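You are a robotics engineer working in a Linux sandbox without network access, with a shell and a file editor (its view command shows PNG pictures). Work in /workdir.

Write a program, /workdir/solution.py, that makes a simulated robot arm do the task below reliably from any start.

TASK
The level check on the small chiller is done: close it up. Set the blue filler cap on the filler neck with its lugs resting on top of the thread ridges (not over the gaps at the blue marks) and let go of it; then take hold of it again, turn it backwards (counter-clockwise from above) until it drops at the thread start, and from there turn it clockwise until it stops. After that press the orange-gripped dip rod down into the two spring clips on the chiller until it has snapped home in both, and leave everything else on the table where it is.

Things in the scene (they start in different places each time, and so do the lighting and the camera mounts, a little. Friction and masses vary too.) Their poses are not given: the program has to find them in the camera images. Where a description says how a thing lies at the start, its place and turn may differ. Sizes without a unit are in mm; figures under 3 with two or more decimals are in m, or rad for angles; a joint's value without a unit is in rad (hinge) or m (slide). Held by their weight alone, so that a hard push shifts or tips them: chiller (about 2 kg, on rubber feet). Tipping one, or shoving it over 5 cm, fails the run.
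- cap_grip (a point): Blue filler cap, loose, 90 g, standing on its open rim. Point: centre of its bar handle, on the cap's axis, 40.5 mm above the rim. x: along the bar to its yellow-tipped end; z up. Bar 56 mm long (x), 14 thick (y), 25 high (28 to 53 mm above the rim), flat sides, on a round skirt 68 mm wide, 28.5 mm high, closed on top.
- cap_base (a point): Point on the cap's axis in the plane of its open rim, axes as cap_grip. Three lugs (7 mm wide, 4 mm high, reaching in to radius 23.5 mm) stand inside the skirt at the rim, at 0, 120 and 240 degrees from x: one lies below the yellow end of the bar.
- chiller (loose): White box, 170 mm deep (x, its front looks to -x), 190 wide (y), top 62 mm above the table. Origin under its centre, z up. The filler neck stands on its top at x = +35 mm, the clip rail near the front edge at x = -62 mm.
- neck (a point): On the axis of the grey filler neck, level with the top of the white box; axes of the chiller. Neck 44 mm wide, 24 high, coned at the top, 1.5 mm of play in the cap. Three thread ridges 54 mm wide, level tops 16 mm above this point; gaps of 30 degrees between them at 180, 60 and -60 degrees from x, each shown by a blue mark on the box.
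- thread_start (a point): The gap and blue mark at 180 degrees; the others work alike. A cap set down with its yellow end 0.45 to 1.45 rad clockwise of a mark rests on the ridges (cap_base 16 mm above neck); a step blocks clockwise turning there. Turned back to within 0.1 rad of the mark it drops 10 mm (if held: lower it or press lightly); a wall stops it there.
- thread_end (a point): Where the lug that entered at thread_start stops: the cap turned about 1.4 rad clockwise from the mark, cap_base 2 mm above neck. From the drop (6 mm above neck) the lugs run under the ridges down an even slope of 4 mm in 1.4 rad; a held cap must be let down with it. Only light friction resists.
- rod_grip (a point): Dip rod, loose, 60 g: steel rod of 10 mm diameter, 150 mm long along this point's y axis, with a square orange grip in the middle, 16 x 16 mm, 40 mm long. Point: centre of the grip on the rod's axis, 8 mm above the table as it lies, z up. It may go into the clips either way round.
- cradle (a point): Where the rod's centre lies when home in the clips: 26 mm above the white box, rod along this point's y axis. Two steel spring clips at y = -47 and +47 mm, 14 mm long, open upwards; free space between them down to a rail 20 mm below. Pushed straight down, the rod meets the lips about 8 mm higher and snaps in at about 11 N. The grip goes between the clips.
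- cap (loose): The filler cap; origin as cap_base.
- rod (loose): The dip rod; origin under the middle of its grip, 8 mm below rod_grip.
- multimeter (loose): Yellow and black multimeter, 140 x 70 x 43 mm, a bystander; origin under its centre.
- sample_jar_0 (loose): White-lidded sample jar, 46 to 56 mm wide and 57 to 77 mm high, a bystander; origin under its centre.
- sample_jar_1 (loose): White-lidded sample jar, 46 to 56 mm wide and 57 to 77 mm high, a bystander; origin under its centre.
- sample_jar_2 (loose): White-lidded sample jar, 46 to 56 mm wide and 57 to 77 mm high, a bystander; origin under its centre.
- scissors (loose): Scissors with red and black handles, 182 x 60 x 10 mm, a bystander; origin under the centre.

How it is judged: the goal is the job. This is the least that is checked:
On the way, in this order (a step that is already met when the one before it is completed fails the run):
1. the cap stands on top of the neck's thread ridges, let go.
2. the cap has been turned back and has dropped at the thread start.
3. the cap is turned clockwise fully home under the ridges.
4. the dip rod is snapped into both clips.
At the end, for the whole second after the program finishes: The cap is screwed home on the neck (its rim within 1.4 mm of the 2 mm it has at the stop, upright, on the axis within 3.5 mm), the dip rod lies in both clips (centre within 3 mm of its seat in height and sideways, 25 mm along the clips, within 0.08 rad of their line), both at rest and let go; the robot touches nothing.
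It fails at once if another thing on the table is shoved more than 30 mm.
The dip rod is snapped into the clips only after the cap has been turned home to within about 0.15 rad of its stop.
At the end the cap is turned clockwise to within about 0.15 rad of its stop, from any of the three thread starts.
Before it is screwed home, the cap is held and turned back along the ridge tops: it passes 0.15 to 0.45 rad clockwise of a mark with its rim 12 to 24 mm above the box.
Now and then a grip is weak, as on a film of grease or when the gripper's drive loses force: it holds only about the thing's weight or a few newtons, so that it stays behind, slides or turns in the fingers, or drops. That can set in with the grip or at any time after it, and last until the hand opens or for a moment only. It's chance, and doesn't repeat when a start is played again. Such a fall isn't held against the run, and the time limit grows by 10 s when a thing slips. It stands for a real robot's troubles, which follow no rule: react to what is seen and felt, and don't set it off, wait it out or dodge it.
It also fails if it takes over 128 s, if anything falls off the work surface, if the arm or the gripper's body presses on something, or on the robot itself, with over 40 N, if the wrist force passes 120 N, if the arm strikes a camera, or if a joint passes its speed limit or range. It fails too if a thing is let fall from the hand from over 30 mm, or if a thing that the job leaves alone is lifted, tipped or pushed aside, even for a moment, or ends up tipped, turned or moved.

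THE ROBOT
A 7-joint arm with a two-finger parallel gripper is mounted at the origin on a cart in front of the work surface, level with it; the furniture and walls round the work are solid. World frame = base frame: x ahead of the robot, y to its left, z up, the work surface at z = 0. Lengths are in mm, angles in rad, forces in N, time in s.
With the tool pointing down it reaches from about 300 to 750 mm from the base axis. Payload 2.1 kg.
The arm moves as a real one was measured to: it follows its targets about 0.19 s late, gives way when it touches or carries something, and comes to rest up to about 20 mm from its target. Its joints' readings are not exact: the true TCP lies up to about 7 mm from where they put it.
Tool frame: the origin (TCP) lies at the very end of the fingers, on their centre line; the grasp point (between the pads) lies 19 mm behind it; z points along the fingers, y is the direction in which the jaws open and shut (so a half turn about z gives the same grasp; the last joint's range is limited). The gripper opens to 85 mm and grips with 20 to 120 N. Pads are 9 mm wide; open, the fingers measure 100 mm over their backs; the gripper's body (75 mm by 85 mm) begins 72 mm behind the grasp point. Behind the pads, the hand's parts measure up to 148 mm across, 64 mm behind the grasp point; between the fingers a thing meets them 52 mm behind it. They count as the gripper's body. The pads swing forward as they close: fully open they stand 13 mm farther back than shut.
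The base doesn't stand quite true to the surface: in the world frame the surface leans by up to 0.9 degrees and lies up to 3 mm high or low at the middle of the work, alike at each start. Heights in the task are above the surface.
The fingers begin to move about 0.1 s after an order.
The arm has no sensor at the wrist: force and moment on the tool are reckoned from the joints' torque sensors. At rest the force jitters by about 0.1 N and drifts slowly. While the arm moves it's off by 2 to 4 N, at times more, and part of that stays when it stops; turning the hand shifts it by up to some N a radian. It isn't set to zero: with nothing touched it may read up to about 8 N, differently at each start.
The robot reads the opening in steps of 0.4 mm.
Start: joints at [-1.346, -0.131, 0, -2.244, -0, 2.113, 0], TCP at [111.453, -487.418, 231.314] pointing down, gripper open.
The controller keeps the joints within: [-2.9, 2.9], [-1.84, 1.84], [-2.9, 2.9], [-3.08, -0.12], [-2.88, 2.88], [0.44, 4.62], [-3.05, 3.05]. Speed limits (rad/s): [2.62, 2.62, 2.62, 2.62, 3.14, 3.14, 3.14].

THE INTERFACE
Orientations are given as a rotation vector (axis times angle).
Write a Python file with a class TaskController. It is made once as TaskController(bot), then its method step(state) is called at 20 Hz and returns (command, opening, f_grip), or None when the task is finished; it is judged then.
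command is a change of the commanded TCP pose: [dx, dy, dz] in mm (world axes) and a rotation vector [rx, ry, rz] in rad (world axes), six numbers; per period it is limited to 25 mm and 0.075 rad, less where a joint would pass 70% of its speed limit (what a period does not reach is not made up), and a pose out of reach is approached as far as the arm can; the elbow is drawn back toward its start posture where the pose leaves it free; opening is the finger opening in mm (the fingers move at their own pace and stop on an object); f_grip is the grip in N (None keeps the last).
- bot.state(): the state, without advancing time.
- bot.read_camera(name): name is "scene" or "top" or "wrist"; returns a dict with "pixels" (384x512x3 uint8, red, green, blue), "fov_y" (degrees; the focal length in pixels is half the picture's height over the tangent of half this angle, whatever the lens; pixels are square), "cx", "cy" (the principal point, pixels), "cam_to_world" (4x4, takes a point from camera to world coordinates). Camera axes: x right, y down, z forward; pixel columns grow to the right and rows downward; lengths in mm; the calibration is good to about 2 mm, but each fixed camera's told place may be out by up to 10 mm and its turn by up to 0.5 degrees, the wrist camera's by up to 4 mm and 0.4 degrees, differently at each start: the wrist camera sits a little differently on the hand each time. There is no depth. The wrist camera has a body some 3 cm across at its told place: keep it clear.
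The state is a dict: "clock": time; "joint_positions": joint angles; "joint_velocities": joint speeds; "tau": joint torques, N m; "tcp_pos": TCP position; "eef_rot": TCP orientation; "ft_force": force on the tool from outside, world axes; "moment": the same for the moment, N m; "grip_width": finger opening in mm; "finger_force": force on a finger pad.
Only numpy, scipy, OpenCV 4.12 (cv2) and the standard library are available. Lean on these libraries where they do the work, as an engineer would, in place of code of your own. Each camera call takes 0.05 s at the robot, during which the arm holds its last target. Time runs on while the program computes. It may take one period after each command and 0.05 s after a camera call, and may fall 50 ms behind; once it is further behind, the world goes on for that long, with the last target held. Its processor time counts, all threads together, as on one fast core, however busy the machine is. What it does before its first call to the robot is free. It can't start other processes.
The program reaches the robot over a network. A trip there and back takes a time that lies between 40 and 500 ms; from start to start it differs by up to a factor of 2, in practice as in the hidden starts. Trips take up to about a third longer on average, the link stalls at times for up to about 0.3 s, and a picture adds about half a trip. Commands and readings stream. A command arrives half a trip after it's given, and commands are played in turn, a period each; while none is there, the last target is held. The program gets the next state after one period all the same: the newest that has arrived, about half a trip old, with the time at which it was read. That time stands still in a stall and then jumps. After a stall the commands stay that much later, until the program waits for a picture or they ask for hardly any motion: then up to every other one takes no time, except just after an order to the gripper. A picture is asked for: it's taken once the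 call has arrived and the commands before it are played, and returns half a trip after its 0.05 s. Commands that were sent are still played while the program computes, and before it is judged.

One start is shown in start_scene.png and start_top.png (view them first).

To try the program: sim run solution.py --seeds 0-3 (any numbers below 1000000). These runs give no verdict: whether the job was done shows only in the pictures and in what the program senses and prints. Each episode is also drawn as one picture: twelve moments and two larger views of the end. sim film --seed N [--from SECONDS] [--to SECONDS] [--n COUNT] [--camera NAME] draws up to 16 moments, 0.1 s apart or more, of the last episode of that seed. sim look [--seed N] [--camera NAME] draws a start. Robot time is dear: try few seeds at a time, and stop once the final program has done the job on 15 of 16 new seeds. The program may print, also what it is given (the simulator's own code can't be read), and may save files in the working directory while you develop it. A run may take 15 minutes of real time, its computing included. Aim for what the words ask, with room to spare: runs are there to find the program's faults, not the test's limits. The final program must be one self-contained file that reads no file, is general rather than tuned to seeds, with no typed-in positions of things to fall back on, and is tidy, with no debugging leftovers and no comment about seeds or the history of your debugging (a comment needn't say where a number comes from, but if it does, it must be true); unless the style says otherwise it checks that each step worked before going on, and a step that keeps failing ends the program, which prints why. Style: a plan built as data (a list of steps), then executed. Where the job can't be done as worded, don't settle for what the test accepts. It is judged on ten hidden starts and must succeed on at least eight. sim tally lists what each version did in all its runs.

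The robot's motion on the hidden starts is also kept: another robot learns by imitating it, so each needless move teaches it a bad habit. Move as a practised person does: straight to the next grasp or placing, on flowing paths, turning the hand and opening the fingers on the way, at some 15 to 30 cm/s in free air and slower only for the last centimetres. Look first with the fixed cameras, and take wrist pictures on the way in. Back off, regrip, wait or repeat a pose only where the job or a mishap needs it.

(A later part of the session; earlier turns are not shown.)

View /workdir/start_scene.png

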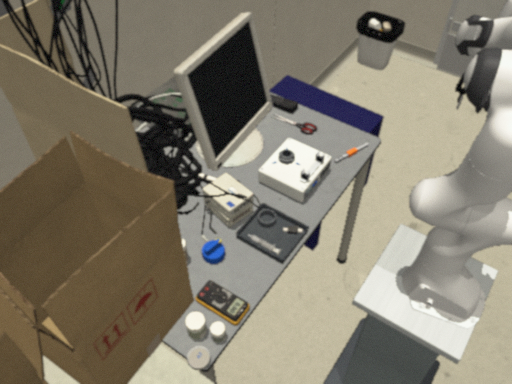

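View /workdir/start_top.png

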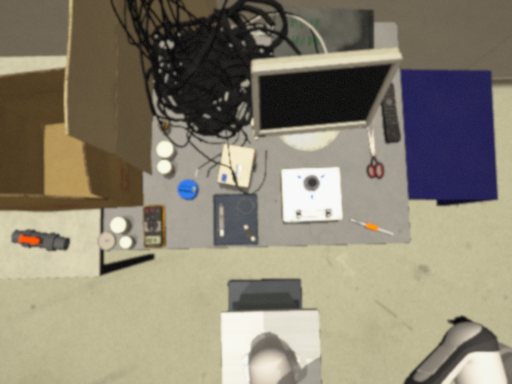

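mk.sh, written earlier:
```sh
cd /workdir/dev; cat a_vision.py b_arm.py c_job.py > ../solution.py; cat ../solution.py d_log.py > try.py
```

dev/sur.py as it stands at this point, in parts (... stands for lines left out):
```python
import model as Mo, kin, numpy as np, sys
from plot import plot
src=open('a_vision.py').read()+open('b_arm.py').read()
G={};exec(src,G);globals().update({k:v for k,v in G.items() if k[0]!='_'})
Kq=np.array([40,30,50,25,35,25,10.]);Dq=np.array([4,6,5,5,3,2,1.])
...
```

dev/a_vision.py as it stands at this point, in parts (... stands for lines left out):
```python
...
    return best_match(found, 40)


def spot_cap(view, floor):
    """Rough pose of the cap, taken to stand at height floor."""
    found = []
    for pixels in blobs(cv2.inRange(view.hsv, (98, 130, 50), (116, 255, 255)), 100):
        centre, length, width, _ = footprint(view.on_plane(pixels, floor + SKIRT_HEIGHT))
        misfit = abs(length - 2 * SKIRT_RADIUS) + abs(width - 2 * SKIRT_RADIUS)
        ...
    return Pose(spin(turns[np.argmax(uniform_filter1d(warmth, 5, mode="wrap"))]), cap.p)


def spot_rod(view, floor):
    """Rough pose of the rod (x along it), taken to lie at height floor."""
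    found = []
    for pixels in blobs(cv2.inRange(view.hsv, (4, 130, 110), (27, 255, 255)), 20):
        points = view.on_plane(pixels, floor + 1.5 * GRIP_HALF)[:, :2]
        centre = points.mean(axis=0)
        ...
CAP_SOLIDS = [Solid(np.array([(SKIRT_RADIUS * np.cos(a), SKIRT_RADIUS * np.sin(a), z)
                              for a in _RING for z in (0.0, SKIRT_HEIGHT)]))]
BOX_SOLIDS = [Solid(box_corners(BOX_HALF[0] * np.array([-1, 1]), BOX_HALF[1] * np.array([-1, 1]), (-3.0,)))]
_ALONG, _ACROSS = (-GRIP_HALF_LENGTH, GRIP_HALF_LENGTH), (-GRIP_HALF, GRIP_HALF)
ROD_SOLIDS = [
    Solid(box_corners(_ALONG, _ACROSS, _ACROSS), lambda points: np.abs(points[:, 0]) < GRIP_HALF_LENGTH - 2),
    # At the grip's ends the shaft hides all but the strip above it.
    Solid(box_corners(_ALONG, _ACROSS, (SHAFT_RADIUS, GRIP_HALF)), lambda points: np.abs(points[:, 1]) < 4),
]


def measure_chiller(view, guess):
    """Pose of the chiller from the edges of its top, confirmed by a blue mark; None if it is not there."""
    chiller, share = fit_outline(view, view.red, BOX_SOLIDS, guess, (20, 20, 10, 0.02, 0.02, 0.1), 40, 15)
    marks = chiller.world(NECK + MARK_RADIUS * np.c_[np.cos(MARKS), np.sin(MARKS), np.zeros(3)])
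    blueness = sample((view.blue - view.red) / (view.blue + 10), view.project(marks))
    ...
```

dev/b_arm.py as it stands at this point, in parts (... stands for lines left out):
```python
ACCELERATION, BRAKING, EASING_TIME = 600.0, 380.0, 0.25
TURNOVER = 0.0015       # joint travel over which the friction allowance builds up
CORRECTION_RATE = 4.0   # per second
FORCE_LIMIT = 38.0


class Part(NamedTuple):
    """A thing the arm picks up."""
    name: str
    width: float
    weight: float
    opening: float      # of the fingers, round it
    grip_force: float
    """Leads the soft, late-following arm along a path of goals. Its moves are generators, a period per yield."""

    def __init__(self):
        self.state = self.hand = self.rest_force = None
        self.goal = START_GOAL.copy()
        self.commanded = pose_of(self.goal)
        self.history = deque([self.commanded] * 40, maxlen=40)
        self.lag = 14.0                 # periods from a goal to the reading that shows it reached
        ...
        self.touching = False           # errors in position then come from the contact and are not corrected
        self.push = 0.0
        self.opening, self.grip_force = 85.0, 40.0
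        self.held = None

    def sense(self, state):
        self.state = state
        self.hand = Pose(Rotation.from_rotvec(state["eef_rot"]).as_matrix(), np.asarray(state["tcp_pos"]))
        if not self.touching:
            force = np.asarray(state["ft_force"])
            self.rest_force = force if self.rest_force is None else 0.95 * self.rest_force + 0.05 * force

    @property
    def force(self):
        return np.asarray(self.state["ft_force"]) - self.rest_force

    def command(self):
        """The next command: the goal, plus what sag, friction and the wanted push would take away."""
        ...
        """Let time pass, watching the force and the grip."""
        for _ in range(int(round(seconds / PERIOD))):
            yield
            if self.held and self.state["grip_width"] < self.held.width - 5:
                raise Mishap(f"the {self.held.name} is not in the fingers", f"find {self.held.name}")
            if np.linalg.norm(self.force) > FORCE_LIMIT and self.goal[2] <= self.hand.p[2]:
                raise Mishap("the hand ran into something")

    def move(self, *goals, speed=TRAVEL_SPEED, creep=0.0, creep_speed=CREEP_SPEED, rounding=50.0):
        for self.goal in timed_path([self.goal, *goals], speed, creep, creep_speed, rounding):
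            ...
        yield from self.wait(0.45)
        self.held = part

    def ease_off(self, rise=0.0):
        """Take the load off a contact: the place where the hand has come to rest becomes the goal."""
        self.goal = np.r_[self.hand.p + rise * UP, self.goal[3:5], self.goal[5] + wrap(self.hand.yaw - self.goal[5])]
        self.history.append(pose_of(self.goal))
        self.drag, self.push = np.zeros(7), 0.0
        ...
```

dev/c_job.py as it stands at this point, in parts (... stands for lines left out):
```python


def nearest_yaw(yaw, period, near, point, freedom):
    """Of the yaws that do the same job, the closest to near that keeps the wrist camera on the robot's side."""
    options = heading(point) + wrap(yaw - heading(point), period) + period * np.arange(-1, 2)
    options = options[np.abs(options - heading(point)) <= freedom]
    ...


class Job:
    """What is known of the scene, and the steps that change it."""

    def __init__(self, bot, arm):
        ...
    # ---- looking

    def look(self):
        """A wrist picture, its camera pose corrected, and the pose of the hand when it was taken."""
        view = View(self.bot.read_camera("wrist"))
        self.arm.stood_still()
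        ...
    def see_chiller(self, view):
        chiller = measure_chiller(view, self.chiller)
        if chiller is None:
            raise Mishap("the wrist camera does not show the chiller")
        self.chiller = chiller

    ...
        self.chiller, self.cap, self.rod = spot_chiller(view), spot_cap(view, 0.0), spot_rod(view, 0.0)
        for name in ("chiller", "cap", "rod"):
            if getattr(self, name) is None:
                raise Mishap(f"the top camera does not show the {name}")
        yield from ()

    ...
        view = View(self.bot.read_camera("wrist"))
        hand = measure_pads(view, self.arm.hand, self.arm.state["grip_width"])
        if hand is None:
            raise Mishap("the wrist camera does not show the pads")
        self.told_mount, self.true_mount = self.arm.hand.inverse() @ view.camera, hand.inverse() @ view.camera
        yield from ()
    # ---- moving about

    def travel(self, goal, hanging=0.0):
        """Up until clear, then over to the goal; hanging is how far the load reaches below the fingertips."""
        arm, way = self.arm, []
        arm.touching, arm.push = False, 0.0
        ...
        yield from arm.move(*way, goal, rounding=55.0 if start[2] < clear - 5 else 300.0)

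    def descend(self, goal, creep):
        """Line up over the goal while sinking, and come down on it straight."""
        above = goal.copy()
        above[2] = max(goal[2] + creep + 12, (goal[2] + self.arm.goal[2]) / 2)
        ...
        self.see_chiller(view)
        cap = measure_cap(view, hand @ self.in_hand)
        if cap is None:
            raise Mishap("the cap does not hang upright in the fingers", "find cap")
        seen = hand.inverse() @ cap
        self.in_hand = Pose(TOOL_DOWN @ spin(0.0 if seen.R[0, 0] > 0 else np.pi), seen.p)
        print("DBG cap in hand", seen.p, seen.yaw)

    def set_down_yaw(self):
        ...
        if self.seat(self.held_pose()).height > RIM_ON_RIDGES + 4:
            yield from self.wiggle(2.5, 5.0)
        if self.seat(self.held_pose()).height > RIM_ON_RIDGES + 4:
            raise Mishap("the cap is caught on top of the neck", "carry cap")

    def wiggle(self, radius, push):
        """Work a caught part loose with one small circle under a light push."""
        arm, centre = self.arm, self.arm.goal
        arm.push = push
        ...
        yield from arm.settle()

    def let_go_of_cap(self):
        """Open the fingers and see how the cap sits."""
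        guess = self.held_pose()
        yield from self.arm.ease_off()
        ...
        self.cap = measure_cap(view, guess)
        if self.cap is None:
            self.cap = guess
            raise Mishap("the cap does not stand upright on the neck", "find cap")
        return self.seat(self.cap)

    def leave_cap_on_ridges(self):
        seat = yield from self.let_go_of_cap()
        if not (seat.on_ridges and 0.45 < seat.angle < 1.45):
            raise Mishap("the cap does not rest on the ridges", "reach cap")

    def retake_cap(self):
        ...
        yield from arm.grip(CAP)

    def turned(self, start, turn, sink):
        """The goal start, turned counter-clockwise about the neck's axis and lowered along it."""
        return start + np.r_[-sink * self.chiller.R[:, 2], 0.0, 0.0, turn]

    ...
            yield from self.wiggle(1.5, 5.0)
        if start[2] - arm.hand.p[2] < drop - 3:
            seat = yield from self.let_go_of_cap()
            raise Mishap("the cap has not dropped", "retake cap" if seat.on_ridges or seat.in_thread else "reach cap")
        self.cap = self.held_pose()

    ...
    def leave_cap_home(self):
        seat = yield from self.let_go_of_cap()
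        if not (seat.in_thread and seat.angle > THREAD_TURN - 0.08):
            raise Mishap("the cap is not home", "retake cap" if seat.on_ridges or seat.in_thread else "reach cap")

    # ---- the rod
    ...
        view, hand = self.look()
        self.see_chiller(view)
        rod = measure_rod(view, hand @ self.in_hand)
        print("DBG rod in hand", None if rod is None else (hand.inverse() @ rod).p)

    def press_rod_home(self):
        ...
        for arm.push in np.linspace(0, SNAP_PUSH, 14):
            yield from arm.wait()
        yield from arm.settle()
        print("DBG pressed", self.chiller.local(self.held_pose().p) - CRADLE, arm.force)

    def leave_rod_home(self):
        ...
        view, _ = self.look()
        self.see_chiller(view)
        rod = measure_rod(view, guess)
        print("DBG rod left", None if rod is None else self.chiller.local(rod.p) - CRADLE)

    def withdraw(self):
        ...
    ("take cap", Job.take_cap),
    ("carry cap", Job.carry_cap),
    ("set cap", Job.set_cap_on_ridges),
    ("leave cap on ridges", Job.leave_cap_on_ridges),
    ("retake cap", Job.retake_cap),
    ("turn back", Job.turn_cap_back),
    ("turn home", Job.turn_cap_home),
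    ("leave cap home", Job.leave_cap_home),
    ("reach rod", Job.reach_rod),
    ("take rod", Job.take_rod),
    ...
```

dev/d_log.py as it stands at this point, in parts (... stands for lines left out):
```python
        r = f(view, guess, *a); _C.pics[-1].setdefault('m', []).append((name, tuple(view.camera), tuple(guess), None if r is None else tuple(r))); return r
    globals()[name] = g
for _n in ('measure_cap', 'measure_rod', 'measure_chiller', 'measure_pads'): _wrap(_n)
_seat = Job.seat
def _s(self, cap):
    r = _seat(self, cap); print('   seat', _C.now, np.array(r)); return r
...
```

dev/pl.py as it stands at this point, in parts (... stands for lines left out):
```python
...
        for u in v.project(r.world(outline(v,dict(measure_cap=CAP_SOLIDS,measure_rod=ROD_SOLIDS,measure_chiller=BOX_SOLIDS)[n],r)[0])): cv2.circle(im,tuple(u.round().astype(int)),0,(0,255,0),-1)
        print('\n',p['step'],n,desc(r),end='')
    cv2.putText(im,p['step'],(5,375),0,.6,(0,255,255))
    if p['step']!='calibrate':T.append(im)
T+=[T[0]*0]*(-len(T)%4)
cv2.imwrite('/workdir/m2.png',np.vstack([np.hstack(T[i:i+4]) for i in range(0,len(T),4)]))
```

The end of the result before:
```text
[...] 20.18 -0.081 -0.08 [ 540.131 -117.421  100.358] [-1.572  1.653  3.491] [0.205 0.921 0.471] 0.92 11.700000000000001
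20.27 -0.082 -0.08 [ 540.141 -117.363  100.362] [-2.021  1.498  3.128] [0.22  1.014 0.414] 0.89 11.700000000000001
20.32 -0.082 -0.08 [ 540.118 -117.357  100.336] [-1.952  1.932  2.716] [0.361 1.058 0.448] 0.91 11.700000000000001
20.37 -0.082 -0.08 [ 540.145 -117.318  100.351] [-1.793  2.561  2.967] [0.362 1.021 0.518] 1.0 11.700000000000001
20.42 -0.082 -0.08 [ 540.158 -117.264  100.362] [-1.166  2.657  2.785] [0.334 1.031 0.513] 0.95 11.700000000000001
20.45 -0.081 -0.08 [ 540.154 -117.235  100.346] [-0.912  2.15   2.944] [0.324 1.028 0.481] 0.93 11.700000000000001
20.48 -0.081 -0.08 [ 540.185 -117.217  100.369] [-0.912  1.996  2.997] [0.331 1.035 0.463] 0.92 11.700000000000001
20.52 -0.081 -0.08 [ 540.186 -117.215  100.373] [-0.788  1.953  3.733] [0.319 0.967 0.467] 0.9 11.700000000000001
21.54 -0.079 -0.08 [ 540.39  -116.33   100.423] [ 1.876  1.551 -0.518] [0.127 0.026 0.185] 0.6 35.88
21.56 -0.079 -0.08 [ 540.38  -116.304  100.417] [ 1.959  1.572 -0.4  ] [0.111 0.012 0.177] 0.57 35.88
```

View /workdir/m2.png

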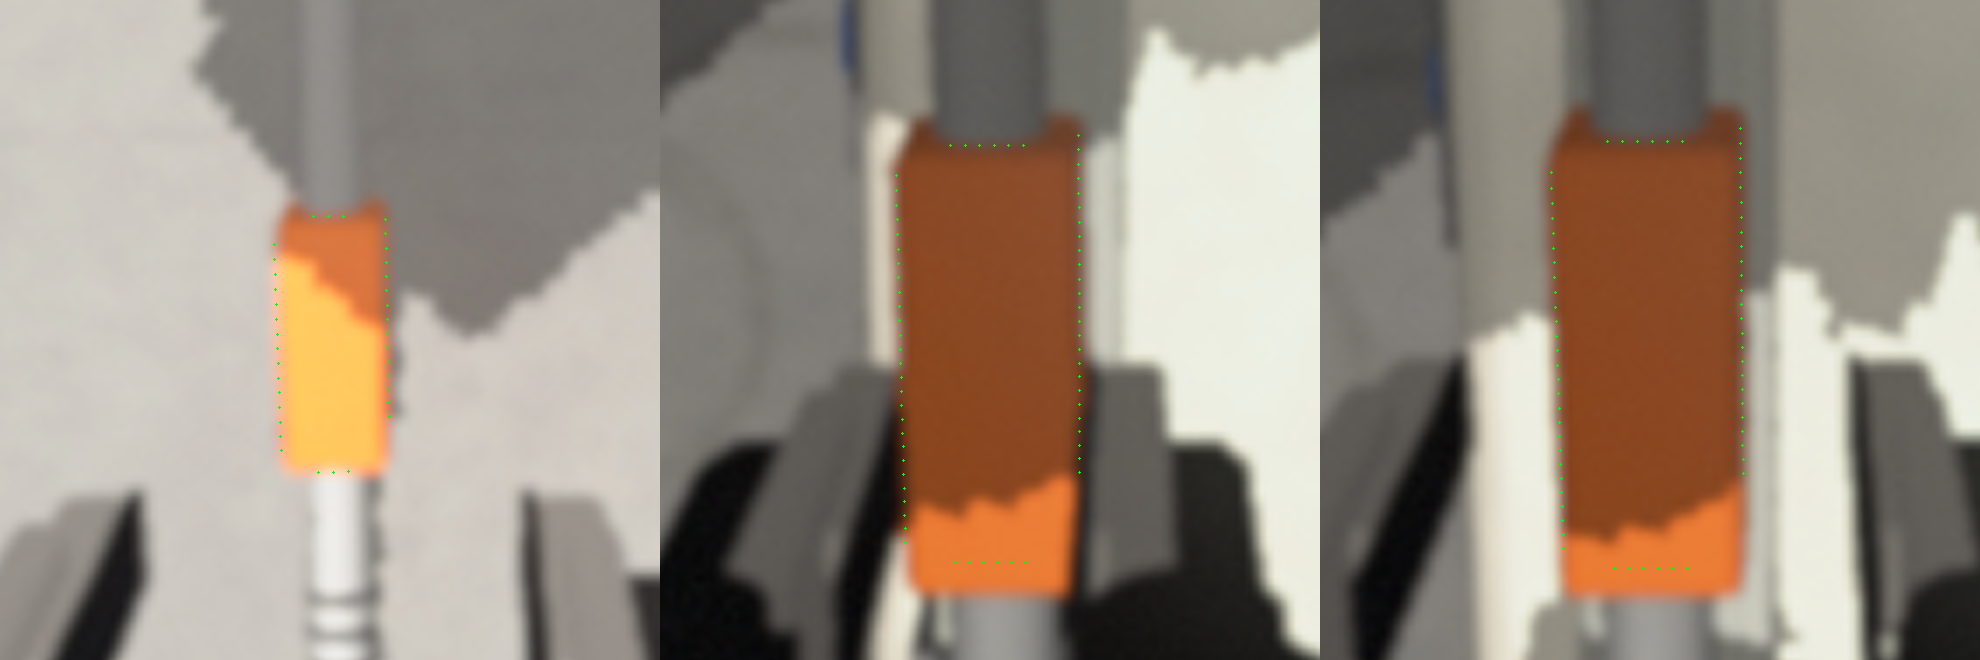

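```bash
cd /workdir/dev; python3 - <<'E'
s=open('a_vision.py').read()
s=s.replace("""_ALONG, _ACROSS = (-GRIP_HALF_LENGTH, GRIP_HALF_LENGTH), (-GRIP_HALF, GRIP_HALF)""","""_ALONG, _ACROSS = (-GRIP_HALF_LENGTH + 0.3, GRIP_HALF_LENGTH - 0.3), (-GRIP_HALF + 0.6, GRIP_HALF - 0.6)  # rounded edges""")
s=s.replace("(SHAFT_RADIUS, GRIP_HALF))","(SHAFT_RADIUS, _ACROSS[1]))")
s=s.replace("""def measure_chiller(view, guess):""","""def measure_chiller(view, guess, tilt_doubt):""").replace("(20, 20, 10, 0.02, 0.02, 0.1), 40, 15)","(20, 20, 10, tilt_doubt, tilt_doubt, 0.1), 40, 15)")
s=s.replace('''def spot_cap(view, floor):
    """Rough pose of the cap, taken to stand at height floor."""
    found = []
    for pixels in blobs(cv2.inRange(view.hsv, (98, 130, 50), (116, 255, 255)), 100):''','''def spot_cap(view, floors):
    """Rough pose of the cap, taken to stand at one of the heights in floors."""
    found = []
    for pixels, floor in product(blobs(cv2.inRange(view.hsv, (98, 130, 50), (116, 255, 255)), 100), floors):''')
s=s.replace('''def spot_rod(view, floor):
    """Rough pose of the rod (x along it), taken to lie at height floor."""
    found = []
    for pixels in blobs(cv2.inRange(view.hsv, (4, 130, 110), (27, 255, 255)), 20):''','''def spot_rod(view, floors):
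    """Rough pose of the rod (x along it), taken to lie at one of the heights in floors."""
    found = []
    for pixels, floor in product(blobs(cv2.inRange(view.hsv, (4, 130, 100), (27, 255, 255)), 20), floors):''')
open('a_vision.py','w').write(s)

s=open('b_arm.py').read()
s=s.replace("FORCE_LIMIT = 38.0","FORCE_LIMIT = 40.0\nEMPTY_WIDTH = 6.0")
s=s.replace("    width: float\n","")
s=s.replace('''        self.state = self.hand = self.rest_force = None
''','''        self.state = self.hand = self.rest_force = None
        self.forces = deque(maxlen=3)
''')
s=s.replace('''        if not self.touching:
            force = np.asarray(state["ft_force"])
            self.rest_force = force if self.rest_force is None else 0.95 * self.rest_force + 0.05 * force
''','''        force = np.asarray(state["ft_force"])
        self.forces.append(force)
        if self.rest_force is None:
            self.rest_force = force
        elif not self.touching:
            self.rest_force = self.rest_force + np.clip(0.05 * (force - self.rest_force), -0.1, 0.1)
''')
s=s.replace('''        return np.asarray(self.state["ft_force"]) - self.rest_force''','''        return np.median(self.forces, axis=0) - self.rest_force''')
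s=s.replace('''            if self.held and self.state["grip_width"] < self.held.width - 5:
                raise Mishap(f"the {self.held.name} is not in the fingers", f"find {self.held.name}")
            if np.linalg.norm(self.force) > FORCE_LIMIT and self.goal[2] <= self.hand.p[2]:
                raise Mishap("the hand ran into something")
''','''            self.reflex_pause -= 1
            if self.held and self.state["grip_width"] < EMPTY_WIDTH:
                raise Mishap(f"the {self.held.name} is not in the fingers", f"give up {self.held.name}")
            if np.linalg.norm(self.force) > FORCE_LIMIT and self.reflex_pause < 0:
                self.reflex_pause = 2 * self.lag
                yield from self.ease_off()
                raise Mishap("the hand ran into something")
''')
s=s.replace("        self.held = None\n","        self.held = None\n        self.reflex_pause = 0           # periods until a high force counts as a new collision\n")
s=s.replace("def ease_off(self, rise=0.0):","def ease_off(self):").replace("self.hand.p + rise * UP","self.hand.p")
open('b_arm.py','w').write(s)
E
cat > c_job.py <<'E'

# ---------------------------------------------------------------- the job

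CAP = Part("cap", weight=0.9, opening=36.0, grip_force=50.0)
ROD = Part("rod", weight=0.6, opening=34.0, grip_force=80.0)

CAP_GRIP_HEIGHT = 34.0      # fingertips above the rim
ROD_GRIP_DEPTH = 5.5        # fingertips below the rod's axis
CLEAR_HEIGHT = 128.0        # what is this high passes over the clips, the neck and the cap on it
SET_DOWN_ANGLE = 0.8        # clockwise of a mark
STOP_TORQUE = 0.15          # N m above the thread's friction
SNAP_PUSHES = (22.0, 30.0)
FLOORS = (0.0, 30.0, BOX_HEIGHT, 90.0)      # heights at which a dropped part is looked for


def nearest_yaw(yaw, period, near, point, freedom):
    """Of the yaws that do the same job, the closest to near that keeps the wrist camera on the robot's side."""
    options = heading(point) + wrap(yaw - heading(point), period) + period * np.arange(-1, 2)
    options = options[np.abs(options - heading(point)) <= freedom]
    return options[np.argmin(np.abs(options - near))]


class Seat(NamedTuple):
    """How the cap sits on the neck."""
    off_axis: float
    height: float
    angle: float        # clockwise of a mark

    @property
    def on_ridges(self):
        return self.off_axis < 5 and abs(self.height - RIM_ON_RIDGES) < 4.5

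    @property
    def in_thread(self):
        return self.off_axis < 5 and self.height <= RIM_ON_RIDGES - 4.5


class Job:
    """What is known of the scene, and the steps that change it."""

    def __init__(self, bot, arm):
        self.bot, self.arm = bot, arm
        self.chiller = None
        self.parts = {}                 # last known pose of the cap and of the rod
        self.in_hand = None             # pose of the held part in the tool frame
        self.told_mount = self.true_mount = None
        self.tilt_doubt = 0.015
        self.was_on_ridges = self.pressed_firmly = False

    # ---- looking

    def look(self):
        """A wrist picture, its camera pose corrected, and the pose of the hand when it was taken."""
        view = View(self.bot.read_camera("wrist"))
        self.arm.stood_still()
        hand = view.camera @ self.told_mount.inverse()
        view.camera = hand @ self.true_mount
        return view, hand

    def see_chiller(self, view):
        chiller = measure_chiller(view, self.chiller, self.tilt_doubt)
        if chiller is None:
            raise Mishap("the wrist camera does not show the chiller")
        # The first view, from highest up, shows the box best: later ones keep its tilt.
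        self.chiller, self.tilt_doubt = chiller, 0.001

    def survey(self):
        view = View(self.bot.read_camera("top"))
        self.chiller, self.parts = spot_chiller(view), {CAP: spot_cap(view, [0.0]), ROD: spot_rod(view, [0.0])}
        for name, pose in ("chiller", self.chiller), ("cap", self.parts[CAP]), ("rod", self.parts[ROD]):
            if pose is None:
                raise Mishap(f"the top camera does not show the {name}")
        yield from ()

    def calibrate_wrist_camera(self):
        view = View(self.bot.read_camera("wrist"))
        hand = measure_pads(view, self.arm.hand, self.arm.state["grip_width"])
        if hand is None:
            raise Mishap("the wrist camera does not show the pads")
        self.told_mount, self.true_mount = self.arm.hand.inverse() @ view.camera, hand.inverse() @ view.camera
        yield from ()

    def floor_at(self, point):
        return BOX_HEIGHT if np.all(np.abs(self.chiller.local(point)[:2]) < BOX_HALF) else 0.0

    def give_up(self, part):
        """The part has left the fingers: expect it below the place where that was felt."""
        lost = self.held_pose()
        if np.linalg.norm((lost.p - self.parts[part].p)[:2]) > 15:
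            self.parts[part] = Pose(spin(lost.yaw), np.r_[lost.p[:2], self.floor_at(lost.p)])
        yield from self.arm.release(part)

    def find(self, part, spot):
        """Move out of the top camera's way and look for the part on the whole table."""
        arm = self.arm
        yield from self.travel(goal_of(np.r_[spin(-1.15) @ [430.0, 0, 0] + 220 * UP], arm.goal[5]))
        view = View(self.bot.read_camera("top"))
        arm.stood_still()
        pose = spot(view, [0.0])
        if pose is None:
            raise Mishap(f"the {part.name} is nowhere to be seen within reach")
        self.parts[part] = spot(view, [self.floor_at(pose.p)]) or pose

    def reach(self, part, opening, height, spot, measure):
        """Go over the part and measure it from there."""
        arm = self.arm
        for _ in range(2):
            guess = self.parts[part]
            yaw = nearest_yaw(guess.yaw, np.pi, arm.goal[5], guess.p, 1.7)
            yield from self.travel(goal_of(guess.p + height * UP, yaw), opening=opening)
            view, _ = self.look()
            pose = measure(view, guess)
            if pose is None and (guess := spot(view, FLOORS)):
                pose = measure(view, guess)
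            if pose is None:
                raise Mishap(f"the wrist camera does not show the {part.name} ready to be taken", f"find {part.name}")
            self.parts[part] = pose
            if np.linalg.norm((pose.p - arm.goal[:3])[:2]) < 55:
                break

    # ---- moving about

    def travel(self, goal, hanging=0.0, opening=None):
        """Up until clear, then over to the goal; hanging is how far the load reaches below the fingertips."""
        arm, way = self.arm, []
        arm.touching, arm.push = False, 0.0
        start, clear = arm.goal, CLEAR_HEIGHT + hanging
        rising = start[2] < clear - 5 and np.linalg.norm((goal - start)[:2]) > 5
        if rising:
            way.append(np.r_[start[:2], max(clear, goal[2]), start[3:]])
        middle = ((way[-1] if way else start) + goal) / 2
        radius = np.hypot(*middle[:2])
        if radius < 340:                # swing round the base
            way.append(np.r_[middle[:2] * 420 / radius, middle[2:]])
        for _ in arm.move(*way, goal, rounding=55.0 if rising else 300.0):
            if opening and arm.goal[2] > min(clear, goal[2]) - 10:
                arm.opening = opening
            yield

    def descend(self, goal, creep):
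        """Line up over the goal while sinking, and come down on it straight."""
        above = goal.copy()
        above[2] = max(goal[2] + creep + 12, (goal[2] + self.arm.goal[2]) / 2)
        way = [above] if above[2] < self.arm.goal[2] else []
        yield from self.arm.move(*way, goal, creep=creep, rounding=20.0)

    def wiggle(self, radius, push):
        """Work a caught part loose with one small circle under a light push."""
        arm, centre = self.arm, self.arm.goal
        arm.push = push
        ring = [centre + radius * np.r_[np.cos(a), np.sin(a), 0, 0, 0, 0] for a in np.linspace(0, 2 * np.pi, 9)]
        yield from arm.move(*ring, centre, speed=20.0)
        yield from arm.settle()

    def placing(self, point, yaw):
        """The goal that brings the held part to this point of the chiller, square to the chiller's top."""
        goal = goal_of(self.chiller.world(point), yaw, self.chiller.R[:, 2])
        goal[:3] -= pose_of(goal).R @ self.in_hand.p
        return goal

    def close_yaw(self, yaw, period):
        return self.arm.goal[5] + wrap(yaw - self.arm.goal[5], period)

    def held_pose(self):
        return self.arm.hand @ self.in_hand

    # ---- the cap

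    def seat(self, cap):
        rim = self.chiller.local(cap.p) - NECK
        angle = (self.chiller.yaw + MARKS[0] - cap.yaw + 0.3) % (2 * np.pi / 3) - 0.3
        return Seat(np.hypot(*rim[:2]), rim[2], angle)

    def set_down_yaw(self):
        yellow_end = 0.0 if self.in_hand.R[0, 0] > 0 else np.pi
        return self.chiller.yaw + MARKS[0] - SET_DOWN_ANGLE - yellow_end

    def cap_grip(self, normal):
        cap = self.parts[CAP]
        goal = goal_of(cap.p + CAP_GRIP_HEIGHT * normal, self.close_yaw(cap.yaw, np.pi), normal)
        self.in_hand = pose_of(goal).inverse() @ cap
        return goal

    def take_cap(self):
        self.arm.opening = CAP.opening
        yield from self.descend(self.cap_grip(UP), creep=8)
        yield from self.arm.grip(CAP)

    def carry_cap(self):
        yaw = nearest_yaw(self.set_down_yaw(), 2 * np.pi / 3, self.arm.goal[5], self.chiller.p, 1.25)
        yield from self.travel(self.placing(NECK + (CLEAR_HEIGHT - BOX_HEIGHT) * UP, yaw), hanging=CAP_GRIP_HEIGHT)
        view, hand = self.look()
        yield from self.arm.wait()
        self.see_chiller(view)
        cap = measure_cap(view, hand @ self.in_hand)
        if cap is None:
            raise Mishap("the cap does not hang upright in the fingers")
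        # The pads square the bar to the hand; the picture adds its place, and which end is yellow.
        seen = hand.inverse() @ cap
        self.in_hand = Pose(TOOL_DOWN @ spin(0.0 if seen.R[0, 0] > 0 else np.pi), seen.p)
        print("DBG cap in hand", seen.p, seen.yaw)

    def set_cap_on_ridges(self):
        arm = self.arm
        yaw = self.close_yaw(self.set_down_yaw(), 2 * np.pi / 3)
        yield from self.descend(self.placing(NECK + (RIM_ON_RIDGES - 2) * UP, yaw), creep=14)
        arm.touching, arm.push = True, 2.0
        yield from arm.settle()
        if self.seat(self.held_pose()).height > RIM_ON_RIDGES + 4:
            yield from self.wiggle(2.5, 5.0)
            if self.seat(self.held_pose()).height > RIM_ON_RIDGES + 4:
                raise Mishap("the cap is caught on top of the neck")

    def let_go_of_cap(self):
        """Open the fingers and see how the cap sits."""
        arm = self.arm
        if arm.held:
            self.parts[CAP] = self.held_pose()
            yield from arm.ease_off()
        yield from arm.release(CAP)
        view, _ = self.look()
        self.see_chiller(view)
        cap = measure_cap(view, self.parts[CAP])
        if cap is None:
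            raise Mishap("the cap does not stand upright on the neck", "reach cap")
        self.parts[CAP] = cap
        return self.seat(cap)

    def leave_cap_on_ridges(self):
        seat = yield from self.let_go_of_cap()
        if not (seat.on_ridges and 0.45 < seat.angle < 1.45):
            raise Mishap("the cap does not rest on the ridges", "take cap" if seat.off_axis < 15 else "reach cap")

    def retake_cap(self):
        yield from self.arm.move(self.cap_grip(self.chiller.R[:, 2]))
        yield from self.arm.grip(CAP)

    def turned(self, start, turn, sink):
        """The goal start, turned counter-clockwise about the neck's axis and lowered along it."""
        return start + np.r_[-sink * self.chiller.R[:, 2], 0.0, 0.0, turn]

    def turn_cap_back(self):
        arm, start, seat = self.arm, self.arm.goal, self.seat(self.parts[CAP])
        if seat.in_thread:
            return
        drop = RIM_ON_RIDGES - RIM_DROPPED
        arm.touching, arm.push = True, 2.0
        yield from arm.move(self.turned(start, seat.angle - 0.05, 0.5), self.turned(start, seat.angle + 0.04, drop + 2),
                            speed=180.0, creep=28, rounding=8.0)
        yield from arm.settle()
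        if start[2] - arm.hand.p[2] < drop - 3:
            yield from self.wiggle(1.5, 5.0)
            if start[2] - arm.hand.p[2] < drop - 3:
                raise Mishap("the cap has not dropped at the thread start")
        arm.goal = np.r_[arm.goal[:2], arm.hand.p[2], arm.goal[3:]]

    def turn_cap_home(self):
        arm = self.arm
        left = max(0.0, THREAD_TURN - self.seat(pose_of(arm.goal) @ self.in_hand).angle)
        arm.touching, arm.push = True, 2.0
        yield from arm.move(self.turned(arm.goal, -left - 0.06, left * (RIM_DROPPED - RIM_HOME) / THREAD_TURN),
                            speed=180.0, creep=25, creep_speed=50.0)
        running = arm.state["tau"][6]       # the readings are late: this one is from before the stop
        for further in (0.0, 0.05, 0.05):
            yield from arm.move(self.turned(arm.goal, -further, 0.0), speed=50.0)
            yield from arm.settle()
            print("DBG stop", arm.state["tau"][6] - running)
            self.seat(self.held_pose())
            if arm.state["tau"][6] - running > STOP_TORQUE:
                return
        raise Mishap("the cap has not come to a stop")

    def leave_cap_home(self):
        seat = yield from self.let_go_of_cap()
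        if not (seat.in_thread and seat.angle > THREAD_TURN - 0.11):
            raise Mishap("the cap is not home", "retake cap" if seat.on_ridges or seat.in_thread else "reach cap")

    # ---- the rod

    def take_rod(self):
        arm, rod = self.arm, self.parts[ROD]
        goal = goal_of(rod.p - (GRIP_HALF + 6) * UP, self.close_yaw(rod.yaw, np.pi))
        yield from self.descend(goal, creep=15)
        arm.touching = True
        yield from arm.settle()
        print("DBG table", arm.hand.p, arm.force, "rod", rod.p, "chiller", self.chiller.p)
        yield from arm.ease_off()
        yield from arm.move(arm.goal + np.r_[0, 0, GRIP_HALF - ROD_GRIP_DEPTH + 2, 0, 0, 0])
        self.in_hand = Pose(TOOL_DOWN, np.array([0.0, 0.0, -ROD_GRIP_DEPTH]))
        yield from arm.grip(ROD)

    def carry_rod(self):
        yaw = nearest_yaw(self.chiller.yaw + np.pi / 2, np.pi, self.arm.goal[5], self.chiller.p, 2.2)
        above = np.r_[CRADLE[:2], CLEAR_HEIGHT + GRIP_HALF - BOX_HEIGHT]
        yield from self.travel(self.placing(above, yaw), hanging=GRIP_HALF - ROD_GRIP_DEPTH)
        view, hand = self.look()
        yield from self.arm.wait()
        self.see_chiller(view)
        rod = measure_rod(view, hand @ self.in_hand)
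        print("DBG rod in hand", None if rod is None else (hand.inverse() @ rod).p)
        if rod is not None:
            self.in_hand = Pose(TOOL_DOWN, np.r_[hand.local(rod.p)[0], self.in_hand.p[1:]])

    def retake_rod(self):
        """Take a fresh grip on the rod where it lies on the clips."""
        height = np.clip(self.chiller.local(self.parts[ROD].p)[2] - CRADLE[2], 0.0, LIP_HEIGHT)
        self.in_hand = Pose(TOOL_DOWN, np.array([0.0, 0.0, -ROD_GRIP_DEPTH]))
        yield from self.arm.move(self.placing(CRADLE + height * UP, self.arm.goal[5]))
        yield from self.arm.grip(ROD)

    def press_rod_home(self):
        arm = self.arm
        self.pressed_firmly = False
        yield from self.descend(self.placing(CRADLE, self.close_yaw(self.chiller.yaw + np.pi / 2, np.pi)), creep=18)
        arm.touching = True
        for push in SNAP_PUSHES:
            for arm.push in np.arange(arm.push, push + 0.1, 1.5):
                yield from arm.wait()
            yield from arm.settle()
            height = self.chiller.local(self.held_pose().p)[2] - CRADLE[2]
            print("DBG pressed", self.chiller.local(self.held_pose().p) - CRADLE, arm.force)
            if height < LIP_HEIGHT / 2:
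                # A hand far below the seat has slid down the grip instead of pushing it.
                self.pressed_firmly = height > -LIP_HEIGHT and arm.force[2] > 0.6 * push
                return

    def leave_rod_home(self):
        arm = self.arm
        yield from arm.ease_off()
        yield from arm.release(ROD)
        view, _ = self.look()
        self.see_chiller(view)
        self.parts[ROD] = Pose(self.chiller.R @ spin(np.pi / 2), self.chiller.world(CRADLE))
        rod = measure_rod(view, self.parts[ROD])
        if rod is None:
            raise Mishap("the rod does not lie at the clips", "reach rod")
        self.parts[ROD] = rod
        aside, along, height = self.chiller.local(rod.p) - CRADLE
        askew = wrap(rod.yaw - self.chiller.yaw - np.pi / 2, np.pi)
        print("DBG rod left", aside, along, height, askew)
        if abs(aside) > 4 or abs(along) > 18 or abs(askew) > 0.07:
            raise Mishap("the rod does not lie in line with the clips", "reach rod")
        if height > 0.65 * LIP_HEIGHT or not self.pressed_firmly:
            raise Mishap("the rod has not snapped home", "retake rod")

    def withdraw(self):
        self.arm.touching = False
        yield from self.arm.move(self.arm.goal + np.r_[60 * UP, 0, 0, 0])


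# ---------------------------------------------------------------- the plan

class Step(NamedTuple):
    name: str
    action: Callable                # a generator method of Job; raises Mishap if the step did not work
    arguments: tuple = ()
    fall_back: str = None           # where to go on after a mishap that names no step; by default, try again
    remedy: bool = False            # a remedy is run only when a mishap leads to it
    then: str = None                # the step that follows, if not the next in the list


PLAN = [
    Step("survey", Job.survey),
    Step("calibrate wrist camera", Job.calibrate_wrist_camera),

    Step("give up cap", Job.give_up, (CAP,), remedy=True),
    Step("find cap", Job.find, (CAP, spot_cap), remedy=True),
    Step("reach cap", Job.reach, (CAP, 85.0, 135.0, spot_cap, measure_cap)),
    Step("take cap", Job.take_cap, fall_back="give up cap"),
    Step("carry cap", Job.carry_cap),
    Step("set cap on ridges", Job.set_cap_on_ridges, fall_back="carry cap"),
    Step("leave cap on ridges", Job.leave_cap_on_ridges),
    Step("retake cap", Job.retake_cap, fall_back="leave cap home"),
    Step("turn cap back", Job.turn_cap_back, fall_back="leave cap home"),
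    Step("turn cap home", Job.turn_cap_home, fall_back="leave cap home"),
    Step("leave cap home", Job.leave_cap_home),

    Step("give up rod", Job.give_up, (ROD,), remedy=True),
    Step("find rod", Job.find, (ROD, spot_rod), remedy=True),
    Step("reach rod", Job.reach, (ROD, ROD.opening, CLEAR_HEIGHT, spot_rod, measure_rod)),
    Step("take rod", Job.take_rod, fall_back="give up rod"),
    Step("carry rod", Job.carry_rod),
    Step("retake rod", Job.retake_rod, remedy=True),
    Step("press rod home", Job.press_rod_home, fall_back="leave rod home"),
    Step("leave rod home", Job.leave_rod_home),
    Step("withdraw", Job.withdraw),
]
MAX_FAILURES = 4        # of one step


class TaskController:
    def __init__(self, bot):
        self.arm = Arm()
        self.job = Job(bot, self.arm)
        self.run = self.execute(PLAN)

    def execute(self, plan):
        names = [step.name for step in plan]
        failures, index = Counter(), 0
        while index < len(plan):
            step = plan[index]
            self.now = step.name
            try:
                yield from step.action(self.job, *step.arguments)
            except Mishap as mishap:
                failures[step.name] += 1
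                print(f"{step.name}: {mishap}")
                if failures[step.name] >= MAX_FAILURES:
                    print(f"Stopped: '{step.name}' failed {MAX_FAILURES} times.")
                    return
                index = names.index(mishap.resume or step.fall_back or step.name)
            else:
                index += 1
                while index < len(plan) and plan[index].remedy:
                    index += 1
        print("Done: the cap is home and the rod is in its clips.")

    def step(self, state):
        self.arm.sense(state)
        try:
            next(self.run)
        except StopIteration:
            return None
        return self.arm.command()
E
python3 - <<'E'
s=open('d_log.py').read()
s=s.replace("_seat = Job.seat","PLAN[:] = [p._replace(arguments=tuple(globals()[a.__name__] if callable(a) else a for a in p.arguments)) for p in PLAN]\n_seat = Job.seat")
open('d_log.py','w').write(s)
s=open('pl.py').read()
s=s.replace("p['step']!='calibrate'","'calibrate' not in p['step']")
open('pl.py','w').write(s)
E
sh mk.sh; cd ..; sim run dev/try.py --seeds 2-5
```

```text
seed 2: ran (41.96 s)
  peaks (forces smoothed over 0.04 s; joint_speed as a share of its limit): {'wrist_N': 29.87, 'joint_speed': 0.35}
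  printed:
    DBG cap in hand [-5.322  0.04  33.877] 0.08569805955912914
       seat set cap on ridges [ 1.87  15.817  0.799]
       seat leave cap on ridges [ 1.139 15.643  0.765]
       seat turn cap back [ 1.139 15.643  0.765]
       seat turn cap home [ 1.138  3.682 -0.04 ]
    DBG stop 0.34443755767681034
       seat turn cap home [ 2.092 -0.385  1.444]
       seat leave cap home [0.282 1.282 1.415]
    DBG table [ 407.416 -385.824    7.874] [-1.374  0.462  1.282] rod [ 406.645 -389.382   24.216] chiller [ 536.73  -209.575   65.404]
    DBG rod in hand [ 2.717  0.163 -3.396]
    DBG pressed [-0.98  -0.941  5.318] [-5.849  1.736 20.984]
    DBG pressed [-1.125 -0.906  5.049] [-5.8    2.33  28.396]
    DBG rod left -1.3057604954397775 -2.2858581990945925 3.143553691092528 0.00015741831705318177
    leave rod home: the rod has not snapped home
    DBG pressed [-1.327  1.182  1.994] [-3.745  2.767 22.469]
    DBG rod left -1.24893239088248 -2.25948767299828 3.3931748157002417 -0.0025461913002935432
    Done: the cap is home and the rod is in its clips.
    log /workdir/dev/runs/92153894.pkl lag 14.3
seed 3: ran (38.53 s)
  peaks (forces smoothed over 0.04 s; joint_speed as a share of its limit): {'wrist_N': 26.05, 'joint_speed': 0.3}
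  printed:
    DBG cap in hand [ 3.046  0.212 34.859] -3.124911138235994
       seat set cap on ridges [ 3.523 16.368  0.801]
       seat leave cap on ridges [ 3.299 17.788  0.793]
       seat turn cap back [ 3.299 17.788  0.793]
       seat turn cap home [ 3.355  7.697 -0.04 ]
    DBG stop 0.21119894599892908
       seat turn cap home [0.721 4.057 1.446]
       seat leave cap home [1.142 2.01  1.429]
    DBG table [529.82  282.098   1.577] [ 0.717 -1.619  0.014] rod [530.556 285.176  18.352] chiller [ 493.337 -159.671   65.493]
    DBG rod in hand [ 3.909 -0.259 -6.079]
    DBG pressed [-0.277  0.414  1.119] [-3.683  1.798 18.449]
    DBG rod left -1.4097885614083694 -1.8778080447477703 4.1761173224443695 0.0014128382687907948
    Done: the cap is home and the rod is in its clips.
    log /workdir/dev/runs/92153920.pkl lag 16.3
seed 4: ran (38.88 s)
  peaks (forces smoothed over 0.04 s; joint_speed as a share of its limit): {'wrist_N': 19.69, 'joint_speed': 0.36}
  printed:
    DBG cap in hand [ 1.182  0.283 35.237] -3.129615045455219
       seat set cap on ridges [ 1.255 16.835  0.799]
       seat leave cap on ridges [ 0.73  15.923  0.799]
       seat turn cap back [ 0.73  15.923  0.799]
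       seat turn cap home [ 0.747  4.713 -0.04 ]
    DBG stop 0.2773890646751621
       seat turn cap home [1.422 0.859 1.45 ]
       seat leave cap home [0.822 2.734 1.418]
    DBG table [ 546.149 -371.252    5.102] [-1.728 -0.696 -2.319] rod [ 546.918 -373.748   22.759] chiller [ 476.955 -136.855   64.734]
    DBG rod in hand [ 2.226  0.018 -6.877]
    DBG pressed [ 0.304 -0.466  1.637] [-4.814  1.901 18.438]
    DBG rod left -1.3947205046528808 -3.2284777672977873 0.6403189785895194 -0.0006435897551060332
    Done: the cap is home and the rod is in its clips.
    log /workdir/dev/runs/92153822.pkl lag 17.2
seed 5: ran (44.03 s)
  peaks (forces smoothed over 0.04 s; joint_speed as a share of its limit): {'wrist_N': 27.55, 'joint_speed': 0.37}
  printed:
    carry cap: the cap is not in the fingers
    DBG cap in hand [ 2.021  0.068 33.578] 3.0659631808260124
       seat set cap on ridges [ 0.526 14.964  0.799]
       seat leave cap on ridges [ 1.954 14.118  0.696]
       seat turn cap back [ 1.954 14.118  0.696]
       seat turn cap home [ 2.044  5.571 -0.04 ]
    DBG stop 0.08733906734610414
       seat turn cap home [3.363 1.739 1.448]
    DBG stop 0.5406710445950567
       seat turn cap home [3.412 1.795 1.483]
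       seat leave cap home [0.788 0.713 1.421]
    DBG table [564.481 244.592   1.023] [-2.804 -2.092  2.967] rod [565.24  247.179  14.513] chiller [ 481.801 -107.398   64.814]
    DBG rod in hand [-0.684 -0.174 -4.828]
    DBG pressed [-0.11   0.642  2.136] [-3.658  2.108 20.45 ]
    DBG rod left -1.1281219847452348 -1.4012886979400436 2.2312045716049838 0.0027070040848202748
    Done: the cap is home and the rod is in its clips.
    log /workdir/dev/runs/92153990.pkl lag 16.4
seed 2 drawn, picture: /workdir/pics/film_9_2.png
seed 3 drawn, picture: /workdir/pics/film_9_3.png
seed 4 drawn, picture: /workdir/pics/film_9_4.png
seed 5 drawn, picture: /workdir/pics/film_9_5.png
4 run
```

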